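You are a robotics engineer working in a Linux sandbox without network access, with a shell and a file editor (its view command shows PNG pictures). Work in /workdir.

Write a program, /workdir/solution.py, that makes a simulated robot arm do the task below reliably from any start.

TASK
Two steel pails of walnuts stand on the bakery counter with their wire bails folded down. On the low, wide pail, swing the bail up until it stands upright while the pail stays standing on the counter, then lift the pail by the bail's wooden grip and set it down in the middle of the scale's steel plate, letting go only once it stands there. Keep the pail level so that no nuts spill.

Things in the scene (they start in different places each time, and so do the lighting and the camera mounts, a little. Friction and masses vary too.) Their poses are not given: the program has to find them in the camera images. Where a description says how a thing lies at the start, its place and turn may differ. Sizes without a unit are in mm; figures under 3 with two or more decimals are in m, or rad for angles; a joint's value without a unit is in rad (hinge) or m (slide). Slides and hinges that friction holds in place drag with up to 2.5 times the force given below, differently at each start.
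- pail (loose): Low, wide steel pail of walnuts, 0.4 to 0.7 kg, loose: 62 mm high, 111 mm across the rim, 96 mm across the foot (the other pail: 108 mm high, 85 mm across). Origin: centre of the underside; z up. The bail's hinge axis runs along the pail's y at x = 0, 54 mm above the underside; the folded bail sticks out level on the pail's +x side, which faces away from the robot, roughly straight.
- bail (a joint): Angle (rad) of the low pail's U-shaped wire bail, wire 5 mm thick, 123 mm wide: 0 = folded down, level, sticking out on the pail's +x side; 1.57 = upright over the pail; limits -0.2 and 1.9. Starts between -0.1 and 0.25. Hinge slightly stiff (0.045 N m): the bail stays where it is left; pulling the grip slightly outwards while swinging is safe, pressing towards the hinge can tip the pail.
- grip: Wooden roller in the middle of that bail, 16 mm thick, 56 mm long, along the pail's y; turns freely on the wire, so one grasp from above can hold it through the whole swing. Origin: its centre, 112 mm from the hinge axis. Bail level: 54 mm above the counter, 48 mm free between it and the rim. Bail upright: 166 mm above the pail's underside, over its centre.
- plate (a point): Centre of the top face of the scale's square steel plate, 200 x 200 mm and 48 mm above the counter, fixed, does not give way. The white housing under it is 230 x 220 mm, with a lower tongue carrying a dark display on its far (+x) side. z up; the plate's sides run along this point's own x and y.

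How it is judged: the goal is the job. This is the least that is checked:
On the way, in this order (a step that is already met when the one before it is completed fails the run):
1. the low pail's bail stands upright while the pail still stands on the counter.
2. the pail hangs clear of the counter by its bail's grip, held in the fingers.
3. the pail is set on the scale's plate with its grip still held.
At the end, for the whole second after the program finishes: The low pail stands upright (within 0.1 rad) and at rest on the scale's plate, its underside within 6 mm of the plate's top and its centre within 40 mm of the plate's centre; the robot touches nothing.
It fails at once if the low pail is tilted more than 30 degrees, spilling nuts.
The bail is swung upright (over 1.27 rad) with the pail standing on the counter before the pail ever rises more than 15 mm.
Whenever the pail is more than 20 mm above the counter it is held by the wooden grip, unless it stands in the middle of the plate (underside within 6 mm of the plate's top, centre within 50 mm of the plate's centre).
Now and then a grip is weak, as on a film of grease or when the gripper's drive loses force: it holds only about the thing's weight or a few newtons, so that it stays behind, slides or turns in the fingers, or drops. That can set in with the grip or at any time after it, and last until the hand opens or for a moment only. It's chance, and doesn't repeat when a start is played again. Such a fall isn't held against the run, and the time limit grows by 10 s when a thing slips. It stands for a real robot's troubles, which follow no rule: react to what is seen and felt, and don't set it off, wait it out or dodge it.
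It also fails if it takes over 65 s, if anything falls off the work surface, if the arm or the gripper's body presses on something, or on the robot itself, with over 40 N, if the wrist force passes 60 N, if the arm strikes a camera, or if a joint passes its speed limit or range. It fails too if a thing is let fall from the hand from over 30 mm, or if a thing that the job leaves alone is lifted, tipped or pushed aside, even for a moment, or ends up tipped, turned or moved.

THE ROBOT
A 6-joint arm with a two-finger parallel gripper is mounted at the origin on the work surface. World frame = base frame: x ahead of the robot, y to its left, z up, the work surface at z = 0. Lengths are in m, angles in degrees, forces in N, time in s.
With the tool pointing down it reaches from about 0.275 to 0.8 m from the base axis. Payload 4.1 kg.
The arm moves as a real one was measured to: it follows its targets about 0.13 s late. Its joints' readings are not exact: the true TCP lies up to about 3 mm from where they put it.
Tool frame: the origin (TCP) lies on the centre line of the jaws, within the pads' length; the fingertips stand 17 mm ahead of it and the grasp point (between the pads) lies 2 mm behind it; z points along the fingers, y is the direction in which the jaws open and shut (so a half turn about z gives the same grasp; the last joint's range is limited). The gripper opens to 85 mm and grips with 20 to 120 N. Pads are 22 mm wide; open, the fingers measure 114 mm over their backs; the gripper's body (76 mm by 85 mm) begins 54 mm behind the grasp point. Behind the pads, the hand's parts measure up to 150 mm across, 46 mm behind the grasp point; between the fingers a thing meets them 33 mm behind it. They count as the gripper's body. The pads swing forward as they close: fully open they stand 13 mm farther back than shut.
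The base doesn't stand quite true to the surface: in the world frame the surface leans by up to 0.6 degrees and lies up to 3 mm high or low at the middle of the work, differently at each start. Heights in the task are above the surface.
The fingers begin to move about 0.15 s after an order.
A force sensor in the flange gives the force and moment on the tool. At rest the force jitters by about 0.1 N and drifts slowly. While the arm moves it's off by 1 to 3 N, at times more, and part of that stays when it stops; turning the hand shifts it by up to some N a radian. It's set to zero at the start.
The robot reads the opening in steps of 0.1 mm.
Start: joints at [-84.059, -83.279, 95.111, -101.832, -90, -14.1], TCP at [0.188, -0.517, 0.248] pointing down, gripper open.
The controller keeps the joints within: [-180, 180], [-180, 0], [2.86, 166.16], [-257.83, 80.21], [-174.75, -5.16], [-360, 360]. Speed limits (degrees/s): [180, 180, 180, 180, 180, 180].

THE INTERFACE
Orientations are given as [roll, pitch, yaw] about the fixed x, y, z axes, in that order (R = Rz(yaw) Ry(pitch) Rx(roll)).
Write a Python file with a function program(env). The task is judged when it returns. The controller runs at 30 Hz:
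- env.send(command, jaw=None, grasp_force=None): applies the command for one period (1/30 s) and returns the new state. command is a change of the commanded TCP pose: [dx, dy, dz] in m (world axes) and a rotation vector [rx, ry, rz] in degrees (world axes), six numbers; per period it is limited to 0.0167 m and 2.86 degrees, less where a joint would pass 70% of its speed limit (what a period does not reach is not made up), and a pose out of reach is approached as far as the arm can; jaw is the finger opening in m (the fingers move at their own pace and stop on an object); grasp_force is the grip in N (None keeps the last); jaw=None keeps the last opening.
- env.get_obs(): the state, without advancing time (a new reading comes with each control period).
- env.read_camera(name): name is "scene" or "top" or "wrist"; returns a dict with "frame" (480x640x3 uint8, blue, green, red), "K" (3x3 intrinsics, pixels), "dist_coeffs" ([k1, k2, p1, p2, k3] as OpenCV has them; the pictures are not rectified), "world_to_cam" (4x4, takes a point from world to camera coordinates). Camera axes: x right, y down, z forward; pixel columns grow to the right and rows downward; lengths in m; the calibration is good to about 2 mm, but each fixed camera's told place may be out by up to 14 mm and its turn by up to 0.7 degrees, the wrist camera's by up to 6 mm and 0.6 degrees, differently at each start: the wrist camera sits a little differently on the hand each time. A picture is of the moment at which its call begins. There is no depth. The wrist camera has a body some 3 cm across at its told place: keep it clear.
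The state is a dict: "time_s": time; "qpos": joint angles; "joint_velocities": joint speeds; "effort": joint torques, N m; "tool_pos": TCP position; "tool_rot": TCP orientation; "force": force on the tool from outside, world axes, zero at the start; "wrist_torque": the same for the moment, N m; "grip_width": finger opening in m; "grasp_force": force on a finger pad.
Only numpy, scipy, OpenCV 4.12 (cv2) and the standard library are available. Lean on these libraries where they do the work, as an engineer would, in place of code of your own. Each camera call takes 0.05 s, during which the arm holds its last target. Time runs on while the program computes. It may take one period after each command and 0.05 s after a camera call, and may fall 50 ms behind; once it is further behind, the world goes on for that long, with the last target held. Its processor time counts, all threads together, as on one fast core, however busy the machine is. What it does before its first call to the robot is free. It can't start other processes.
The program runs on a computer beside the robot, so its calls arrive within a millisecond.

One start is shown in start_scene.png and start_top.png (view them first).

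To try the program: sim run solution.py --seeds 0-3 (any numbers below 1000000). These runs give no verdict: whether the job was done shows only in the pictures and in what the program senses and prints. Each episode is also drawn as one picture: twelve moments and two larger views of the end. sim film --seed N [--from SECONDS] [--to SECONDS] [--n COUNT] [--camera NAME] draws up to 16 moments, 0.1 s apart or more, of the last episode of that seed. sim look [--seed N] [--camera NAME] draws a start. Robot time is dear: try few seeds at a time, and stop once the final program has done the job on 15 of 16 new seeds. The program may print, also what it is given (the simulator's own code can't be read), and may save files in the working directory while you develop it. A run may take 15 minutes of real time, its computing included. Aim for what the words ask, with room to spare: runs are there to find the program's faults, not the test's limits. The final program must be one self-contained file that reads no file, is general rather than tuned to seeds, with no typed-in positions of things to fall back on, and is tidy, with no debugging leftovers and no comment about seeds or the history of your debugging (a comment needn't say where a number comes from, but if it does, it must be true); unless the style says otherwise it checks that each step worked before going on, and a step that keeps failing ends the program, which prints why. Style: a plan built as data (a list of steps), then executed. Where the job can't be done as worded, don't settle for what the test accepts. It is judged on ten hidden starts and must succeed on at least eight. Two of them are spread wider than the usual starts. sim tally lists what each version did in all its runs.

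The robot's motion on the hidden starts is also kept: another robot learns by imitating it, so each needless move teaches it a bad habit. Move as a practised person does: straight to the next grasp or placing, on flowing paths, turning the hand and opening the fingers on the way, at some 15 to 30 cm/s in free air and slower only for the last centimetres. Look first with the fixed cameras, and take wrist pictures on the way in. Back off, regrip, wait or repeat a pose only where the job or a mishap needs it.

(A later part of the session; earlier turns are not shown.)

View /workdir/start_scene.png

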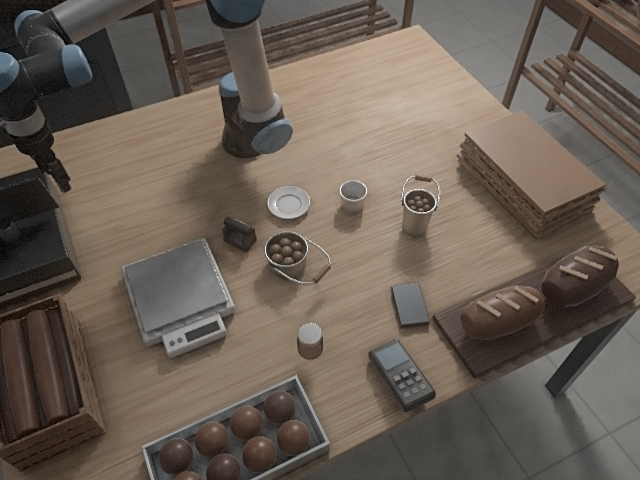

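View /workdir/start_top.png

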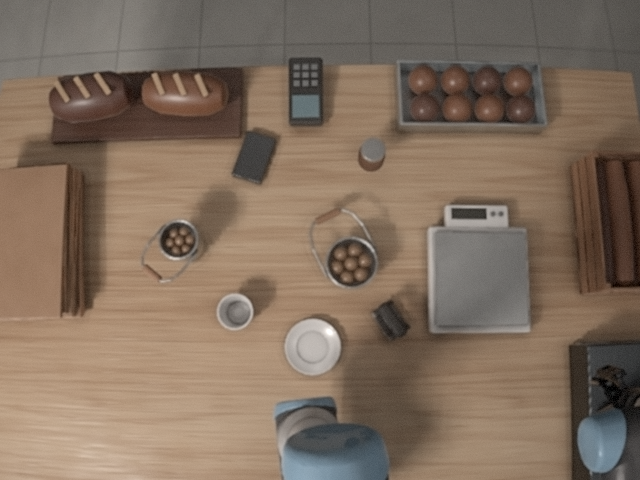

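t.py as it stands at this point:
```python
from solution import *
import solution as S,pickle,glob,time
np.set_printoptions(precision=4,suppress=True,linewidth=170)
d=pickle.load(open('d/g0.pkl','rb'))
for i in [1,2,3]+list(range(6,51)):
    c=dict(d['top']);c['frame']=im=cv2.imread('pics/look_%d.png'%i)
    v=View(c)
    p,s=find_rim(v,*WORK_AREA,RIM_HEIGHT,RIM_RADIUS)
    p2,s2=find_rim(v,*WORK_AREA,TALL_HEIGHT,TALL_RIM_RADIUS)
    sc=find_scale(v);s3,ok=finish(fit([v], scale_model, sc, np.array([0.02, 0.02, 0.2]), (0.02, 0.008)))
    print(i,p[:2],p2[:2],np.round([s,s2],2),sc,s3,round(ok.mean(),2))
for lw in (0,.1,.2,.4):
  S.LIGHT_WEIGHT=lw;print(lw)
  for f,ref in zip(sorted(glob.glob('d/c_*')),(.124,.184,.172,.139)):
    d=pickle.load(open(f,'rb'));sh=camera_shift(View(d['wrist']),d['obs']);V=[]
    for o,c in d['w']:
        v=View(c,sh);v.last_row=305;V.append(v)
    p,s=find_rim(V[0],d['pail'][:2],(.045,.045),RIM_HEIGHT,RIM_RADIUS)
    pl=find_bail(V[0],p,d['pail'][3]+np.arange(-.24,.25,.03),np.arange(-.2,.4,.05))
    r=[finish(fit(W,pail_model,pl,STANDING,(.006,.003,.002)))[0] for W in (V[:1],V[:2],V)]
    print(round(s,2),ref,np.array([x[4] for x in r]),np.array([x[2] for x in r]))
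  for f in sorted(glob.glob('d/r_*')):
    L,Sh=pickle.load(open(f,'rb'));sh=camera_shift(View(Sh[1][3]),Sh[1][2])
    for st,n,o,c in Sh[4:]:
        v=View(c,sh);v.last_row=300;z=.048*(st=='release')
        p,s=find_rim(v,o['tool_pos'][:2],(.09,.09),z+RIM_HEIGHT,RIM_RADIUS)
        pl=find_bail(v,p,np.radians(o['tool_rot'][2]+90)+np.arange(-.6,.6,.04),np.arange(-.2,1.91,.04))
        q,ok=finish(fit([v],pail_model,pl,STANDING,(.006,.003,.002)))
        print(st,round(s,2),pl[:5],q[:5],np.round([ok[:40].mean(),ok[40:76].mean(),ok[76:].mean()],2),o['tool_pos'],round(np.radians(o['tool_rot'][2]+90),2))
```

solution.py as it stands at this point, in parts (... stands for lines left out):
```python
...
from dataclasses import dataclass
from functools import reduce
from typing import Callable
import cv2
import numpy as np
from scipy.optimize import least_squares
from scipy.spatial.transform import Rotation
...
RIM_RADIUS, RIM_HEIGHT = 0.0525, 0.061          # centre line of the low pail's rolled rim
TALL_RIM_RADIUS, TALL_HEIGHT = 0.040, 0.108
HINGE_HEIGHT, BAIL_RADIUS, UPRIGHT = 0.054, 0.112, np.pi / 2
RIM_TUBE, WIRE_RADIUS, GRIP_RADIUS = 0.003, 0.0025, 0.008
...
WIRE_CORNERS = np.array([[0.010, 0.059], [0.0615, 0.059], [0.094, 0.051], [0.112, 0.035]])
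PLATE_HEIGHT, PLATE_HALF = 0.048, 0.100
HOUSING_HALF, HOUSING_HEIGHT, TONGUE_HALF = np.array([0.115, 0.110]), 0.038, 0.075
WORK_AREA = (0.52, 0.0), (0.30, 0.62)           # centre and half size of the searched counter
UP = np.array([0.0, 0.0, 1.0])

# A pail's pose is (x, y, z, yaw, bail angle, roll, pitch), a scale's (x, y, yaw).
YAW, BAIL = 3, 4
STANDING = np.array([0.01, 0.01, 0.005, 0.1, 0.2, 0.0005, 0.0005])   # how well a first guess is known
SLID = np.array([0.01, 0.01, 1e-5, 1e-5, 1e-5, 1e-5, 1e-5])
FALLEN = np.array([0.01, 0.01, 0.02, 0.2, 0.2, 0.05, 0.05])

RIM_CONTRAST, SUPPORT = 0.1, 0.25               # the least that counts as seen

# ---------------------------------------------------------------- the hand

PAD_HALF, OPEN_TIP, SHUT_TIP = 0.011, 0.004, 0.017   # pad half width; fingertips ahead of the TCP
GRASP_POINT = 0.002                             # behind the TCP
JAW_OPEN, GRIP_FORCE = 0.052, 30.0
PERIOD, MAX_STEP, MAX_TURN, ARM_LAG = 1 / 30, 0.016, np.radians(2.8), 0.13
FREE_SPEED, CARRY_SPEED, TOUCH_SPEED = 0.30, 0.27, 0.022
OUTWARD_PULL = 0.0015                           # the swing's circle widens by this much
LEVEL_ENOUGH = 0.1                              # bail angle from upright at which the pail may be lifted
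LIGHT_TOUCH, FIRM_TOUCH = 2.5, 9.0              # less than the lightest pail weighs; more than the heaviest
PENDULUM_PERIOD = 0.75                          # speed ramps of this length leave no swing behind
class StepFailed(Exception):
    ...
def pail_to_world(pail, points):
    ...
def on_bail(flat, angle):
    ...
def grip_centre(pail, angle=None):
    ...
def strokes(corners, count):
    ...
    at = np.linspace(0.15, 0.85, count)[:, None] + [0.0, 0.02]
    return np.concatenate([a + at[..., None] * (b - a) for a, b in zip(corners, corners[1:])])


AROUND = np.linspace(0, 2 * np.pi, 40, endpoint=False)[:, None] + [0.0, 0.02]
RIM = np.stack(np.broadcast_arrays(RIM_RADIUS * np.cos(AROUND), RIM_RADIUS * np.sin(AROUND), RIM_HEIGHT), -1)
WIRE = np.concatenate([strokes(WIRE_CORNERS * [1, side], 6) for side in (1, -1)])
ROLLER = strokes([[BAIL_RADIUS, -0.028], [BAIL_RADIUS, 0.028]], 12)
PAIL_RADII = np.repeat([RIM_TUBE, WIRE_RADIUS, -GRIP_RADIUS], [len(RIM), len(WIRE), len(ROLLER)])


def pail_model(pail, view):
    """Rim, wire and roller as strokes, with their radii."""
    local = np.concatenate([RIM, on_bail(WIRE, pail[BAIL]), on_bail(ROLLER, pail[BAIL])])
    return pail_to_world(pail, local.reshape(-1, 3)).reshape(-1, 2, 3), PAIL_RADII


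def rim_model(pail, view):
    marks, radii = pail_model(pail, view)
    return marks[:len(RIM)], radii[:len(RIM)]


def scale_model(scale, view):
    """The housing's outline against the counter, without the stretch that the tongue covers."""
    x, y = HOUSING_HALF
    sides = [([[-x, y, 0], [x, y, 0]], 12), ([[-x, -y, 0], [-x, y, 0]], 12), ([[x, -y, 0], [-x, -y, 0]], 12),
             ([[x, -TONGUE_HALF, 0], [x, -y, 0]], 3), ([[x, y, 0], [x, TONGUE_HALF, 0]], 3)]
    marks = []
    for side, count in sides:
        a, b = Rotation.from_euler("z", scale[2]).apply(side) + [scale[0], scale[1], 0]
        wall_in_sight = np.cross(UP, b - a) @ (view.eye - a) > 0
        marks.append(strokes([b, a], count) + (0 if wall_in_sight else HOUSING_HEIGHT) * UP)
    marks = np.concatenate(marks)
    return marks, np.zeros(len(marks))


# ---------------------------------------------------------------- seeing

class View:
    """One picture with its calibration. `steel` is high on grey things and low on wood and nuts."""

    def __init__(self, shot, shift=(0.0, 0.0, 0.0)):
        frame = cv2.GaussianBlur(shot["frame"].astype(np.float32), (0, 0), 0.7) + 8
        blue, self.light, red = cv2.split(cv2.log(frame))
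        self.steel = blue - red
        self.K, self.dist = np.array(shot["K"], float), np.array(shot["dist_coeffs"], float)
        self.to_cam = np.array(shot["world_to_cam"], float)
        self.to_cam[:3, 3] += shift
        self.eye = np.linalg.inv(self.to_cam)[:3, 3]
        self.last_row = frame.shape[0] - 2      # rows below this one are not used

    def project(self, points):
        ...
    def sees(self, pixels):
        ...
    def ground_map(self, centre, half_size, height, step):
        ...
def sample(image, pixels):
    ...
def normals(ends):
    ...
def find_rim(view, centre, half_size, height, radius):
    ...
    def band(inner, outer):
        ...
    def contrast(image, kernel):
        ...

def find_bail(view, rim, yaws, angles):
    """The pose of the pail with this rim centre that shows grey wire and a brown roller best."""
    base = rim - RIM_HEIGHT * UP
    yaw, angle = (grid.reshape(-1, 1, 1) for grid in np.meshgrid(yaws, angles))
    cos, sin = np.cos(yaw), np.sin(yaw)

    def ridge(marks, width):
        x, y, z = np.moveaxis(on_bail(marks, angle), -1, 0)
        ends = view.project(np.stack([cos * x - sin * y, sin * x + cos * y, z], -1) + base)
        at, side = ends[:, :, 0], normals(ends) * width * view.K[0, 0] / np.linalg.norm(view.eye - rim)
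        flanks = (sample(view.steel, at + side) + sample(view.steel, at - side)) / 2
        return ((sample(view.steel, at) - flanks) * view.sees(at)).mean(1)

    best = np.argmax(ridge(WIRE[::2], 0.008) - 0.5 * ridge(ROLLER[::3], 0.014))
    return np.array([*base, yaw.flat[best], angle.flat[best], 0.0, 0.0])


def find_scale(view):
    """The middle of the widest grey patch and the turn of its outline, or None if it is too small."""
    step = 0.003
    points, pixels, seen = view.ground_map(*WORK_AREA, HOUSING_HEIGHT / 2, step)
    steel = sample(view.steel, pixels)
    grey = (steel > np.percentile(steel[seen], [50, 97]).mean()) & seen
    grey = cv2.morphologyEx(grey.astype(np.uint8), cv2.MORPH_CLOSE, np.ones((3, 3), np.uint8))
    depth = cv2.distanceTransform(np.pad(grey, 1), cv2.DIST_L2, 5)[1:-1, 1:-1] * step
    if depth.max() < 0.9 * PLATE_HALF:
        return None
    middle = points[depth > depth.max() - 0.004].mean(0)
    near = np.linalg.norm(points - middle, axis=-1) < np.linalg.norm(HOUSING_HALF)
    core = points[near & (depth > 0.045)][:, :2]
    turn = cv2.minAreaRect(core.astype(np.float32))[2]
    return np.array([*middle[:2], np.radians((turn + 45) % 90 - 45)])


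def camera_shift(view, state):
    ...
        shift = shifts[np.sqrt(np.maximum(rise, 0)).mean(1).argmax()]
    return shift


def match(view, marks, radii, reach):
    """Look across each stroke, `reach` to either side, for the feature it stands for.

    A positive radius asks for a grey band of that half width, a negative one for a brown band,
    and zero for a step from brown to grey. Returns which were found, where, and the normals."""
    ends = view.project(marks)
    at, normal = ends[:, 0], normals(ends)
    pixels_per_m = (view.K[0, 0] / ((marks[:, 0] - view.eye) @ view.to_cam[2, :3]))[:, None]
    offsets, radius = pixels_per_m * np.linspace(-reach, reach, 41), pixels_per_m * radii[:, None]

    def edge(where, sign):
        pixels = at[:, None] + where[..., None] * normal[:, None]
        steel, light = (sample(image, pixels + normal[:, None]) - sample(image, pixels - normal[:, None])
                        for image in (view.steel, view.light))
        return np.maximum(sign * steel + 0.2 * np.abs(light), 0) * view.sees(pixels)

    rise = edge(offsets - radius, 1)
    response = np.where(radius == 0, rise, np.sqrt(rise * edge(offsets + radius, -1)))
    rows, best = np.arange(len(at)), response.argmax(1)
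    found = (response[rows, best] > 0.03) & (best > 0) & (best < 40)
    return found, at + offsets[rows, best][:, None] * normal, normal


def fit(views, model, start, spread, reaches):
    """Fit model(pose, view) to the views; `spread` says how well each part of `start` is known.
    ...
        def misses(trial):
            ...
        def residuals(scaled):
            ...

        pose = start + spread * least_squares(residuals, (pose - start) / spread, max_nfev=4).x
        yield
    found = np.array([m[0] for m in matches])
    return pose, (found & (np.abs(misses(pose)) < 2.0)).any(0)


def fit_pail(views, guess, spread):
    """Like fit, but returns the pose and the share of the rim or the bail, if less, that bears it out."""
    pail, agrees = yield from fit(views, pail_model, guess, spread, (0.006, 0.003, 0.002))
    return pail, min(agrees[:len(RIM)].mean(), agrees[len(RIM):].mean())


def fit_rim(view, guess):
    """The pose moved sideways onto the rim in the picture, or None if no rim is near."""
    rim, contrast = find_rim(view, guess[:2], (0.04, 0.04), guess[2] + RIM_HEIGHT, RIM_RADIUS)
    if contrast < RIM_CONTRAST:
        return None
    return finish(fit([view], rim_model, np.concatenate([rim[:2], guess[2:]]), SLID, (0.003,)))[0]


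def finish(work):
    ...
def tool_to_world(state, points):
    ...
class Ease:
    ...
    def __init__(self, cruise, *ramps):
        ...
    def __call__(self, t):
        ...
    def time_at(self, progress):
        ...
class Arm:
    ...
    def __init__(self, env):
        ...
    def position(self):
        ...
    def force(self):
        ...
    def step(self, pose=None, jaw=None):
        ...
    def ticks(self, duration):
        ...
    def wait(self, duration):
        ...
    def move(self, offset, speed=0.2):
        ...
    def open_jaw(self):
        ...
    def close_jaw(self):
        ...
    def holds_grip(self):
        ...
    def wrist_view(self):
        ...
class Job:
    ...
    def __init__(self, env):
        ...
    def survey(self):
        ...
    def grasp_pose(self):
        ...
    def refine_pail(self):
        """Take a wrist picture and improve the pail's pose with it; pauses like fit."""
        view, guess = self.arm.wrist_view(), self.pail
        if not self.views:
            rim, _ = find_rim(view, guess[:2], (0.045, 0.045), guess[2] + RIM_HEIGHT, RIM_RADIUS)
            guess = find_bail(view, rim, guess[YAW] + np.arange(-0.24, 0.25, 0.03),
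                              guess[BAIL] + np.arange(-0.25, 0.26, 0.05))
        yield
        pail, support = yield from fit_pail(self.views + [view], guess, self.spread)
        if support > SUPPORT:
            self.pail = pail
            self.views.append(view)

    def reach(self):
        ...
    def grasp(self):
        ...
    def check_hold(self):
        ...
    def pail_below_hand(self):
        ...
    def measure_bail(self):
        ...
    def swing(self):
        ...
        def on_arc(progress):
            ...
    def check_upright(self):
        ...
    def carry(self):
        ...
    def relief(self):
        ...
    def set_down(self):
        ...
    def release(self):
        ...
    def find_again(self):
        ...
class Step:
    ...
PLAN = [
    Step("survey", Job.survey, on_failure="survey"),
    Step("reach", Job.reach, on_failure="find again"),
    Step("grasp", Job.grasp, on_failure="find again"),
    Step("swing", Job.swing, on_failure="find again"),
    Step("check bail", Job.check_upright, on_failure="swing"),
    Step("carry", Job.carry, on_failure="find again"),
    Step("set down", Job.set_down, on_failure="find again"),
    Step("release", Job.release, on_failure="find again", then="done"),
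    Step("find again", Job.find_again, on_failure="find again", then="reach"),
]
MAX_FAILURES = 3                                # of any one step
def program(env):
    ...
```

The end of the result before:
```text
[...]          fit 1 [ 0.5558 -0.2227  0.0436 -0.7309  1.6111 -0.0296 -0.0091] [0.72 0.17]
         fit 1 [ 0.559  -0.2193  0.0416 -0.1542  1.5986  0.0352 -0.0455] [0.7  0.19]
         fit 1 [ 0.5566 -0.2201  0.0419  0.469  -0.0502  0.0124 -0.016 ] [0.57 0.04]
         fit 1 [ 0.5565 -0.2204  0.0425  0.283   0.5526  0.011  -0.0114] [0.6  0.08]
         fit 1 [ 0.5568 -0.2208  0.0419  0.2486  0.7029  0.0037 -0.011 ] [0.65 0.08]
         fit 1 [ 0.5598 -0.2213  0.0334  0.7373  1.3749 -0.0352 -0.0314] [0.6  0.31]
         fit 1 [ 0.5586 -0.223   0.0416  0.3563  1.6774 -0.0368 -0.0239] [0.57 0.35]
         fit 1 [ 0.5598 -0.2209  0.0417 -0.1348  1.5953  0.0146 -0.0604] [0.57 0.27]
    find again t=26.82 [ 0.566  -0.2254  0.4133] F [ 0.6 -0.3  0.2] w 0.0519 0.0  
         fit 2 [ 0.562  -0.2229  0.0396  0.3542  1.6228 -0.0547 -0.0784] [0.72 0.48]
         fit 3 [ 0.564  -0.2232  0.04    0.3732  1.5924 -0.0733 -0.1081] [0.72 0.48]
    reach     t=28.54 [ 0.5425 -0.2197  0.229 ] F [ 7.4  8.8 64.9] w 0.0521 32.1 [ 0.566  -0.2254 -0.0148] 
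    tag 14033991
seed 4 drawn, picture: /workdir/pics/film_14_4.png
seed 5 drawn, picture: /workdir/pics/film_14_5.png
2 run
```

```bash
cd /workdir; cat > t.py <<'E'
from solution import *
import pickle
rows=[]
g=lambda a,l,h:cv2.cvtColor(np.clip((a-l)/(h-l)*255,0,255).astype(np.uint8),cv2.COLOR_GRAY2BGR)
for tag in ('14034959','14033991'):
    L,Sh=pickle.load(open('d/r_%s.pkl'%tag,'rb'))
    A=[];B=[];C=[]
    for st,n,o,c in Sh:
        if st!='find again':continue
        f=cv2.GaussianBlur(c['frame'].astype(np.float32),(0,0),.7)+8;l=np.log(f)
        z=lambda a:cv2.resize(a[110:370,220:460],None,fx=1.5,fy=1.25)
        A.append(z(c['frame']));B.append(z(g(l[...,0]-l[...,2],-1,0)));C.append(z(g(l[...,2]-l[...,1],0,.5)))
    rows+=[np.hstack(x[:5]) for x in (A,B,C)]
cv2.imwrite('m1.png',np.vstack(rows))
E
python3 t.py
```

View /workdir/m1.png

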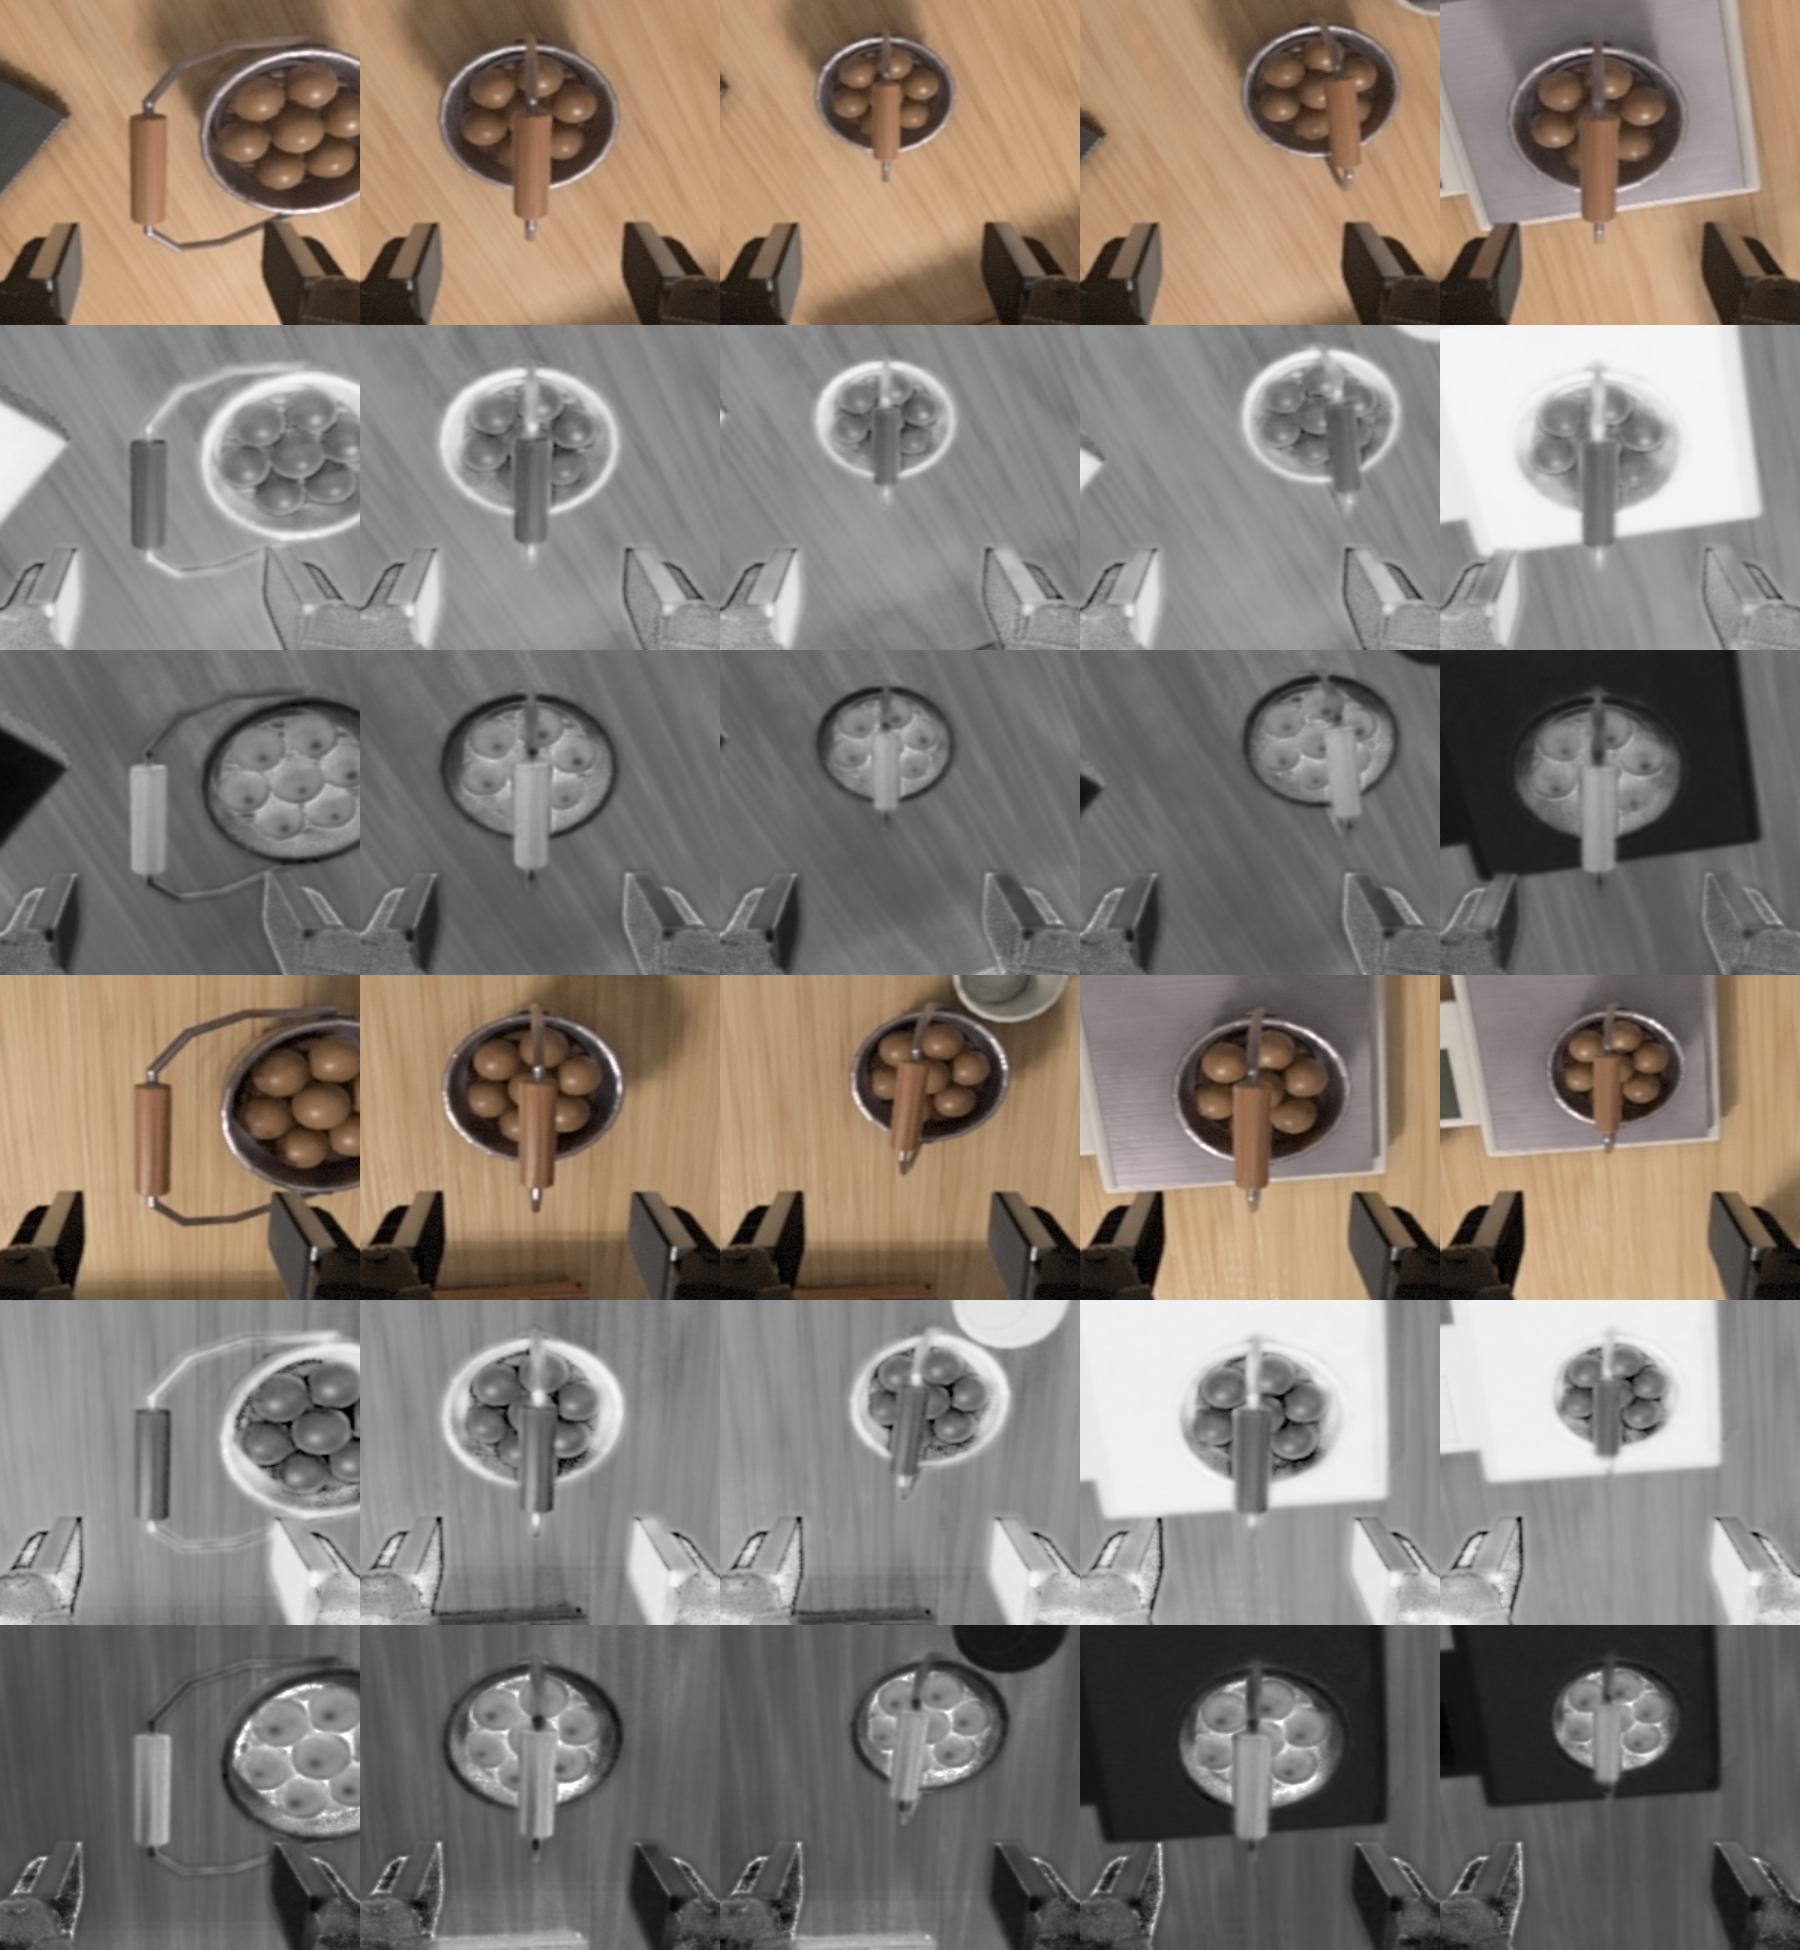

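```bash
cd /workdir; cat > ed.py <<'E'
s=open('/workdir/solution.py').read()
def rep(a,b):
    global s
    assert a in s,a
    s=s.replace(a,b)
def between(a,b,new):
    global s
    i=s.index(a);j=s.index(b,i);s=s[:i]+new+s[j:]
def save(): open('/workdir/solution.py','w').write(s)
E
python3 - <<'E'
from ed import *
rep('''    """One picture with its calibration. `steel` is high on grey things and low on wood and nuts."""
''','''    """One picture with its calibration, as three images.

    `light` is the log brightness, `steel` is high on grey things and low on wood and nuts, and
    `russet` is high on what is bright and redder than the counter, as the roller is."""
''')
rep('''        self.steel = blue - red
''','''        self.steel = blue - red
        counter_red, counter_light = np.median((red - self.light)[::8, ::8]), np.median(self.light[::8, ::8])
        self.russet = cv2.max(red - self.light - counter_red, 0.0) * cv2.exp(cv2.min(self.light - counter_light, -0.3))
''')
between("    def ridge(marks, width)","def find_scale",'''    def ridge(image, marks, width, cap):
        x, y, z = np.moveaxis(on_bail(marks, angle), -1, 0)
        ends = view.project(np.stack([cos * x - sin * y, sin * x + cos * y, z], -1) + base)
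        depth = np.linalg.norm(view.eye - base - z[..., :1] * UP, axis=-1, keepdims=True)
        at, side = ends[:, :, 0], normals(ends) * width * view.K[0, 0] / depth
        flanks = (sample(image, at + side) + sample(image, at - side)) / 2
        return (np.clip((sample(image, at) - flanks) / cap, 0, 1) * view.sees(at)).mean(1)

    best = np.argmax(ridge(view.steel, WIRE[::2], 0.007, 0.25) + ridge(view.russet, ROLLER, 0.012, 0.12))
    return np.array([*base, yaw.flat[best], angle.flat[best], 0.0, 0.0])


''')
rep('''ROLLER = strokes([[BAIL_RADIUS, -0.028], [BAIL_RADIUS, 0.028]], 12)''','''ROLLER = strokes([[BAIL_RADIUS, -0.035], [BAIL_RADIUS, 0.035]], 12)''')
rep('''        steel, light = (sample(image, pixels + normal[:, None]) - sample(image, pixels - normal[:, None])
                        for image in (view.steel, view.light))
        return np.maximum(sign * steel + 0.2 * np.abs(light), 0) * view.sees(pixels)
''','''        steel, russet, light = (sample(image, pixels + normal[:, None]) - sample(image, pixels - normal[:, None])
                                for image in (view.steel, view.russet, view.light))
        colour = np.where(radius < 0, -2.0 * russet, steel)
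        return np.maximum(sign * colour + 0.2 * np.abs(light), 0) * view.sees(pixels)
''')
rep("a negative one for a brown band","a negative one for a russet band")
between('''    """Rim, wire and roller as strokes''','def rim_model','''    """Rim, wire and roller as strokes, with their radii."""
    local = np.concatenate([RIM, on_bail(WIRE, pail[BAIL]), on_bail(ROLLER, pail[BAIL])])
    return pail_to_world(pail, local.reshape(-1, 3)).reshape(-1, 2, 3), PAIL_RADII


''')
rep('''    found = (response[rows, best] > 0.03) & (best > 0) & (best < 40)
''','''    found = (response[rows, best] > 0.03) & (best > 0) & (best < 40)
    if (radii < 0).any():                       # the roller hides the strokes that lie behind it
        roller = radii < 0
        gap = np.linalg.norm(at[:, None] - at[roller], axis=-1) + radius[roller].T
        found &= roller | (gap.min(1) > radius[:, 0] + 2)
''')
between("def fit_pail","def fit_rim",'''def fit_pail(views, guess, spread):
    """Like fit, but returns the pose and whether the pictures bear out the rim, the wire and the roller."""
    pail, agrees = yield from fit(views, pail_model, guess, spread, (0.006, 0.003, 0.002))
    rim, wire, roller = (part.mean() for part in np.split(agrees, np.cumsum([len(RIM), len(WIRE)])))
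    return pail, rim > 0.35 and wire > 0.1 and roller > 0.4


''')
rep("        pail, support = yield from fit_pail(self.views + [view], guess, self.spread)\n        if support > SUPPORT:","        pail, seen = yield from fit_pail(self.views + [view], guess, self.spread)\n        if seen:")
rep("RIM_CONTRAST, SUPPORT = 0.1, 0.25               # the least that counts as seen","RIM_CONTRAST = 0.1                              # the least that counts as a rim")
save()
E
cat > t.py <<'E'
from solution import *
import pickle,time,glob
np.set_printoptions(precision=3,suppress=True,linewidth=170)
out=[]
for tag in ('14034959','14033991','13974394','13972351','13976213','13971610'):
    L,Sh=pickle.load(open('d/r_%s.pkl'%tag,'rb'));sh=camera_shift(View(Sh[1][3]),Sh[1][2])
    for i,(st,n,o,c) in enumerate(Sh):
        if st not in('find again','release') and i!=2:continue
        t=time.time()
        view=View(c,sh);view.last_row=view.project(tool_to_world(o,[PAD_HALF,0,.013]))[1]
        yaw=np.radians(o['tool_rot'][2]+90);ce=o['tool_pos'][:2]-(.08 if o['tool_pos'][2]<.25 else 0)*np.array([np.cos(yaw),np.sin(yaw)])
        rim,co=max([find_rim(view,ce,(.08,.08),l+RIM_HEIGHT,RIM_RADIUS) for l in (0,.024,.048)],key=lambda f:f[1])
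        g=find_bail(view,rim,yaw+np.arange(-.8,.8,.04),np.arange(-.2,1.9,.03))
        p,ok=finish(fit([view],pail_model,g,FALLEN,(.006,.003,.002)))
        q,ok2=finish(fit([view],pail_model,g,STANDING,(.006,.003,.002)))
        print(st,round(co,2),g[2:5],p[2:],q[2:5],np.round([ok[:40].mean(),ok[40:76].mean(),ok[76:].mean(),ok2[:40].mean(),ok2[40:76].mean(),ok2[76:].mean()],2),(grip_centre(p)-grip_centre(q))*1000,round(time.time()-t,2))
        im=c['frame'].copy()
        for u,k in zip(view.project(pail_model(q,view)[0][:,0]),ok2): cv2.circle(im,tuple(np.int32(u+.5)),1,(0,255,0) if k else (0,0,255),-1)
        out.append(im[100:360,230:550])
out+=[out[0]*0]*(-len(out)%6)
cv2.imwrite('m1.png',np.vstack([np.hstack(out[i:i+6]) for i in range(0,len(out),6)]))
d=pickle.load(open('d/g0.pkl','rb'));Y=[]
for i in [1,2,3]+list(range(6,51)):
    c=dict(d['top']);c['frame']=cv2.imread('pics/look_%d.png'%i);v=View(c)
    p,s=find_rim(v,*WORK_AREA,RIM_HEIGHT,RIM_RADIUS);Y.append(find_bail(v,p,np.radians(np.arange(-90,90,2)),[0,.15])[3])
ref=[-.593,.419,-.419,.175,-.419,.035,-.384,-.07,.384,.803,-.524,-.559,-.628,-.279,.209,-.559,.105,-.035,-.663,-.838,.035,-1.012,.349,-.349,.209,-.209,.07,-.559,-.209,.035,.105,-.175,-.175,-.209,-.175,.524,-.314,.105,.035,.035,-.663,.175,.349,.244,.768,-.035,.105,-.209]
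print(np.array(Y)-ref)
E
python3 t.py
```

View /workdir/m1.png

```text
reach 0.29 [ 0.    -0.441  0.16 ] [ 0.002 -0.438  0.174 -0.005 -0.014] [ 0.001 -0.433  0.175] [0.75 0.5  1.   0.75 0.5  1.  ] [-0.238 -0.563  2.389] 0.12
find again 0.38 [ 0.    -0.438  0.73 ] [ 0.003 -0.44   0.769 -0.01   0.011] [ 0.003 -0.431  0.76 ] [1.   0.5  1.   1.   0.5  0.92] [ 0.011 -0.186 -0.007] 0.11
find again 0.36 [ 0.    -0.484  1.54 ] [ 0.002 -0.439  1.572  0.013  0.01 ] [ 0.002 -0.438  1.559] [0.88 0.31 0.83 0.88 0.31 0.92] [-0.704 -1.113 -0.207] 0.09
find again 0.35 [ 0.    -0.404  1.54 ] [-0.001 -0.435  1.573  0.037  0.011] [-0.    -0.436  1.562] [0.9  0.67 0.83 0.88 0.61 0.75] [-1.611 -3.648 -0.69 ] 0.08
find again 0.35 [ 0.    -0.264  1.54 ] [ 0.002 -0.3    1.533  0.003 -0.007] [ 0.002 -0.297  1.541] [0.9  0.31 0.83 0.9  0.28 0.75] [-0.029 -0.385  0.224] 0.07
find again 0.35 [ 0.048 -0.251  1.54 ] [ 0.049 -0.203  1.552  0.004 -0.027] [ 0.049 -0.204  1.578] [0.5  0.17 0.83 0.52 0.22 0.83] [-0.275 -0.409 -0.034] 0.07
release 0.35 [ 0.048 -0.038  1.54 ] [ 0.05   0.06   1.557  0.    -0.002] [0.05  0.062 1.559] [0.65 0.22 0.58 0.65 0.19 0.75] [0.062 0.047 0.267] 0.08
reach 0.38 [ 0.    -0.077  0.19 ] [ 0.001 -0.021  0.058 -0.024 -0.024] [-0.    -0.02   0.068] [0.75 0.58 1.   0.7  0.58 1.  ] [ 0.239 -0.469  2.629] 0.08
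find again 0.41 [ 0.    -0.056  0.67 ] [ 0.002 -0.019  0.61  -0.014 -0.038] [-0.001 -0.013  0.638] [0.82 0.39 0.92 0.88 0.42 0.92] [ 0.118 -0.282  3.376] 0.08
find again 0.38 [ 0.    -0.019  1.57 ] [ 0.001 -0.024  1.527 -0.034 -0.032] [ 0.    -0.024  1.562] [0.8  0.31 0.92 0.78 0.31 0.83] [0.257 3.895 0.499] 0.08
find again 0.38 [ 0.    -0.034  1.39 ] [ 0.002 -0.052  1.336 -0.041 -0.05 ] [-0.    -0.051  1.387] [0.88 0.31 1.   0.88 0.25 0.92] [0.793 3.748 2.251] 0.08
find again 0.43 [ 0.048 -0.007  1.51 ] [ 0.042 -0.07   1.486  0.004 -0.003] [ 0.042 -0.071  1.489] [0.75 0.25 0.75 0.75 0.25 0.83] [-0.12  -0.418 -0.426] 0.08
find again 0.43 [ 0.048 -0.007  1.51 ] [ 0.043 -0.05   1.493 -0.032 -0.   ] [ 0.043 -0.069  1.488] [0.65 0.36 0.75 0.6  0.22 0.75] [-0.359  3.574  0.052] 0.08
reach 0.46 [ 0.    -0.599 -0.08 ] [ 0.003 -0.574 -0.087 -0.016 -0.005] [ 0.002 -0.577 -0.084] [1.   0.97 1.   1.   0.97 1.  ] [ 0.075 -0.29   1.078] 0.1
release 0.42 [ 0.048 -0.657  1.54 ] [ 0.046 -0.573  1.564 -0.023 -0.009] [ 0.045 -0.57   1.573] [0.78 0.33 0.58 0.8  0.31 0.58] [1.297 1.92  0.529] 0.09
reach 0.33 [0.    0.463 0.1  ] [-0.001  0.442  0.179  0.009  0.005] [-0.001  0.441  0.176] [1.   0.97 1.   0.95 0.97 1.  ] [-0.037  0.056 -0.613] 0.07
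release 0.34 [0.048 0.438 1.57 ] [ 0.045  0.438  1.554 -0.009 -0.016] [0.045 0.448 1.577] [0.62 0.33 0.58 0.62 0.36 0.67] [0.103 1.457 0.296] 0.08
reach 0.43 [ 0.    -0.408  0.01 ] [ 0.002 -0.424  0.108  0.024 -0.017] [ 0.002 -0.431  0.137] [0.98 0.97 1.   0.98 0.97 1.  ] [ 0.041  0.557 -1.971] 0.07
release 0.44 [ 0.048 -0.473  1.54 ] [ 0.044 -0.429  1.578 -0.016  0.02 ] [ 0.044 -0.428  1.558] [0.6  0.36 0.58 0.65 0.36 0.67] [ 0.736  1.593 -0.057] 0.08
reach 0.38 [0.    0.248 0.1  ] [-0.004  0.239  0.094 -0.005 -0.043] [-0.005  0.242  0.134] [0.8  0.58 1.   0.75 0.58 1.  ] [ 0.079 -0.466  1.438] 0.08
release 0.42 [0.048 0.239 1.57 ] [0.043 0.242 1.613 0.003 0.028] [0.043 0.239 1.583] [0.72 0.25 0.58 0.65 0.28 0.67] [-0.239 -0.359  0.058] 0.09
[-0.07  -0.    -0.07  -0.     0.    -0.     0.     0.    -0.     0.035 -0.069 -0.069 -0.035 -0.     0.    -0.034 -0.    -0.035 -0.    -0.035 -0.07  -0.    -0.035 -0.07
 -0.034  0.034 -0.    -0.034  0.069 -0.     0.035  0.    -0.034 -0.     0.035 -0.035 -0.035 -0.035  0.07  -0.07  -0.035 -0.    -0.07   0.    -0.    -0.035 -0.035 -0.07 ]
```

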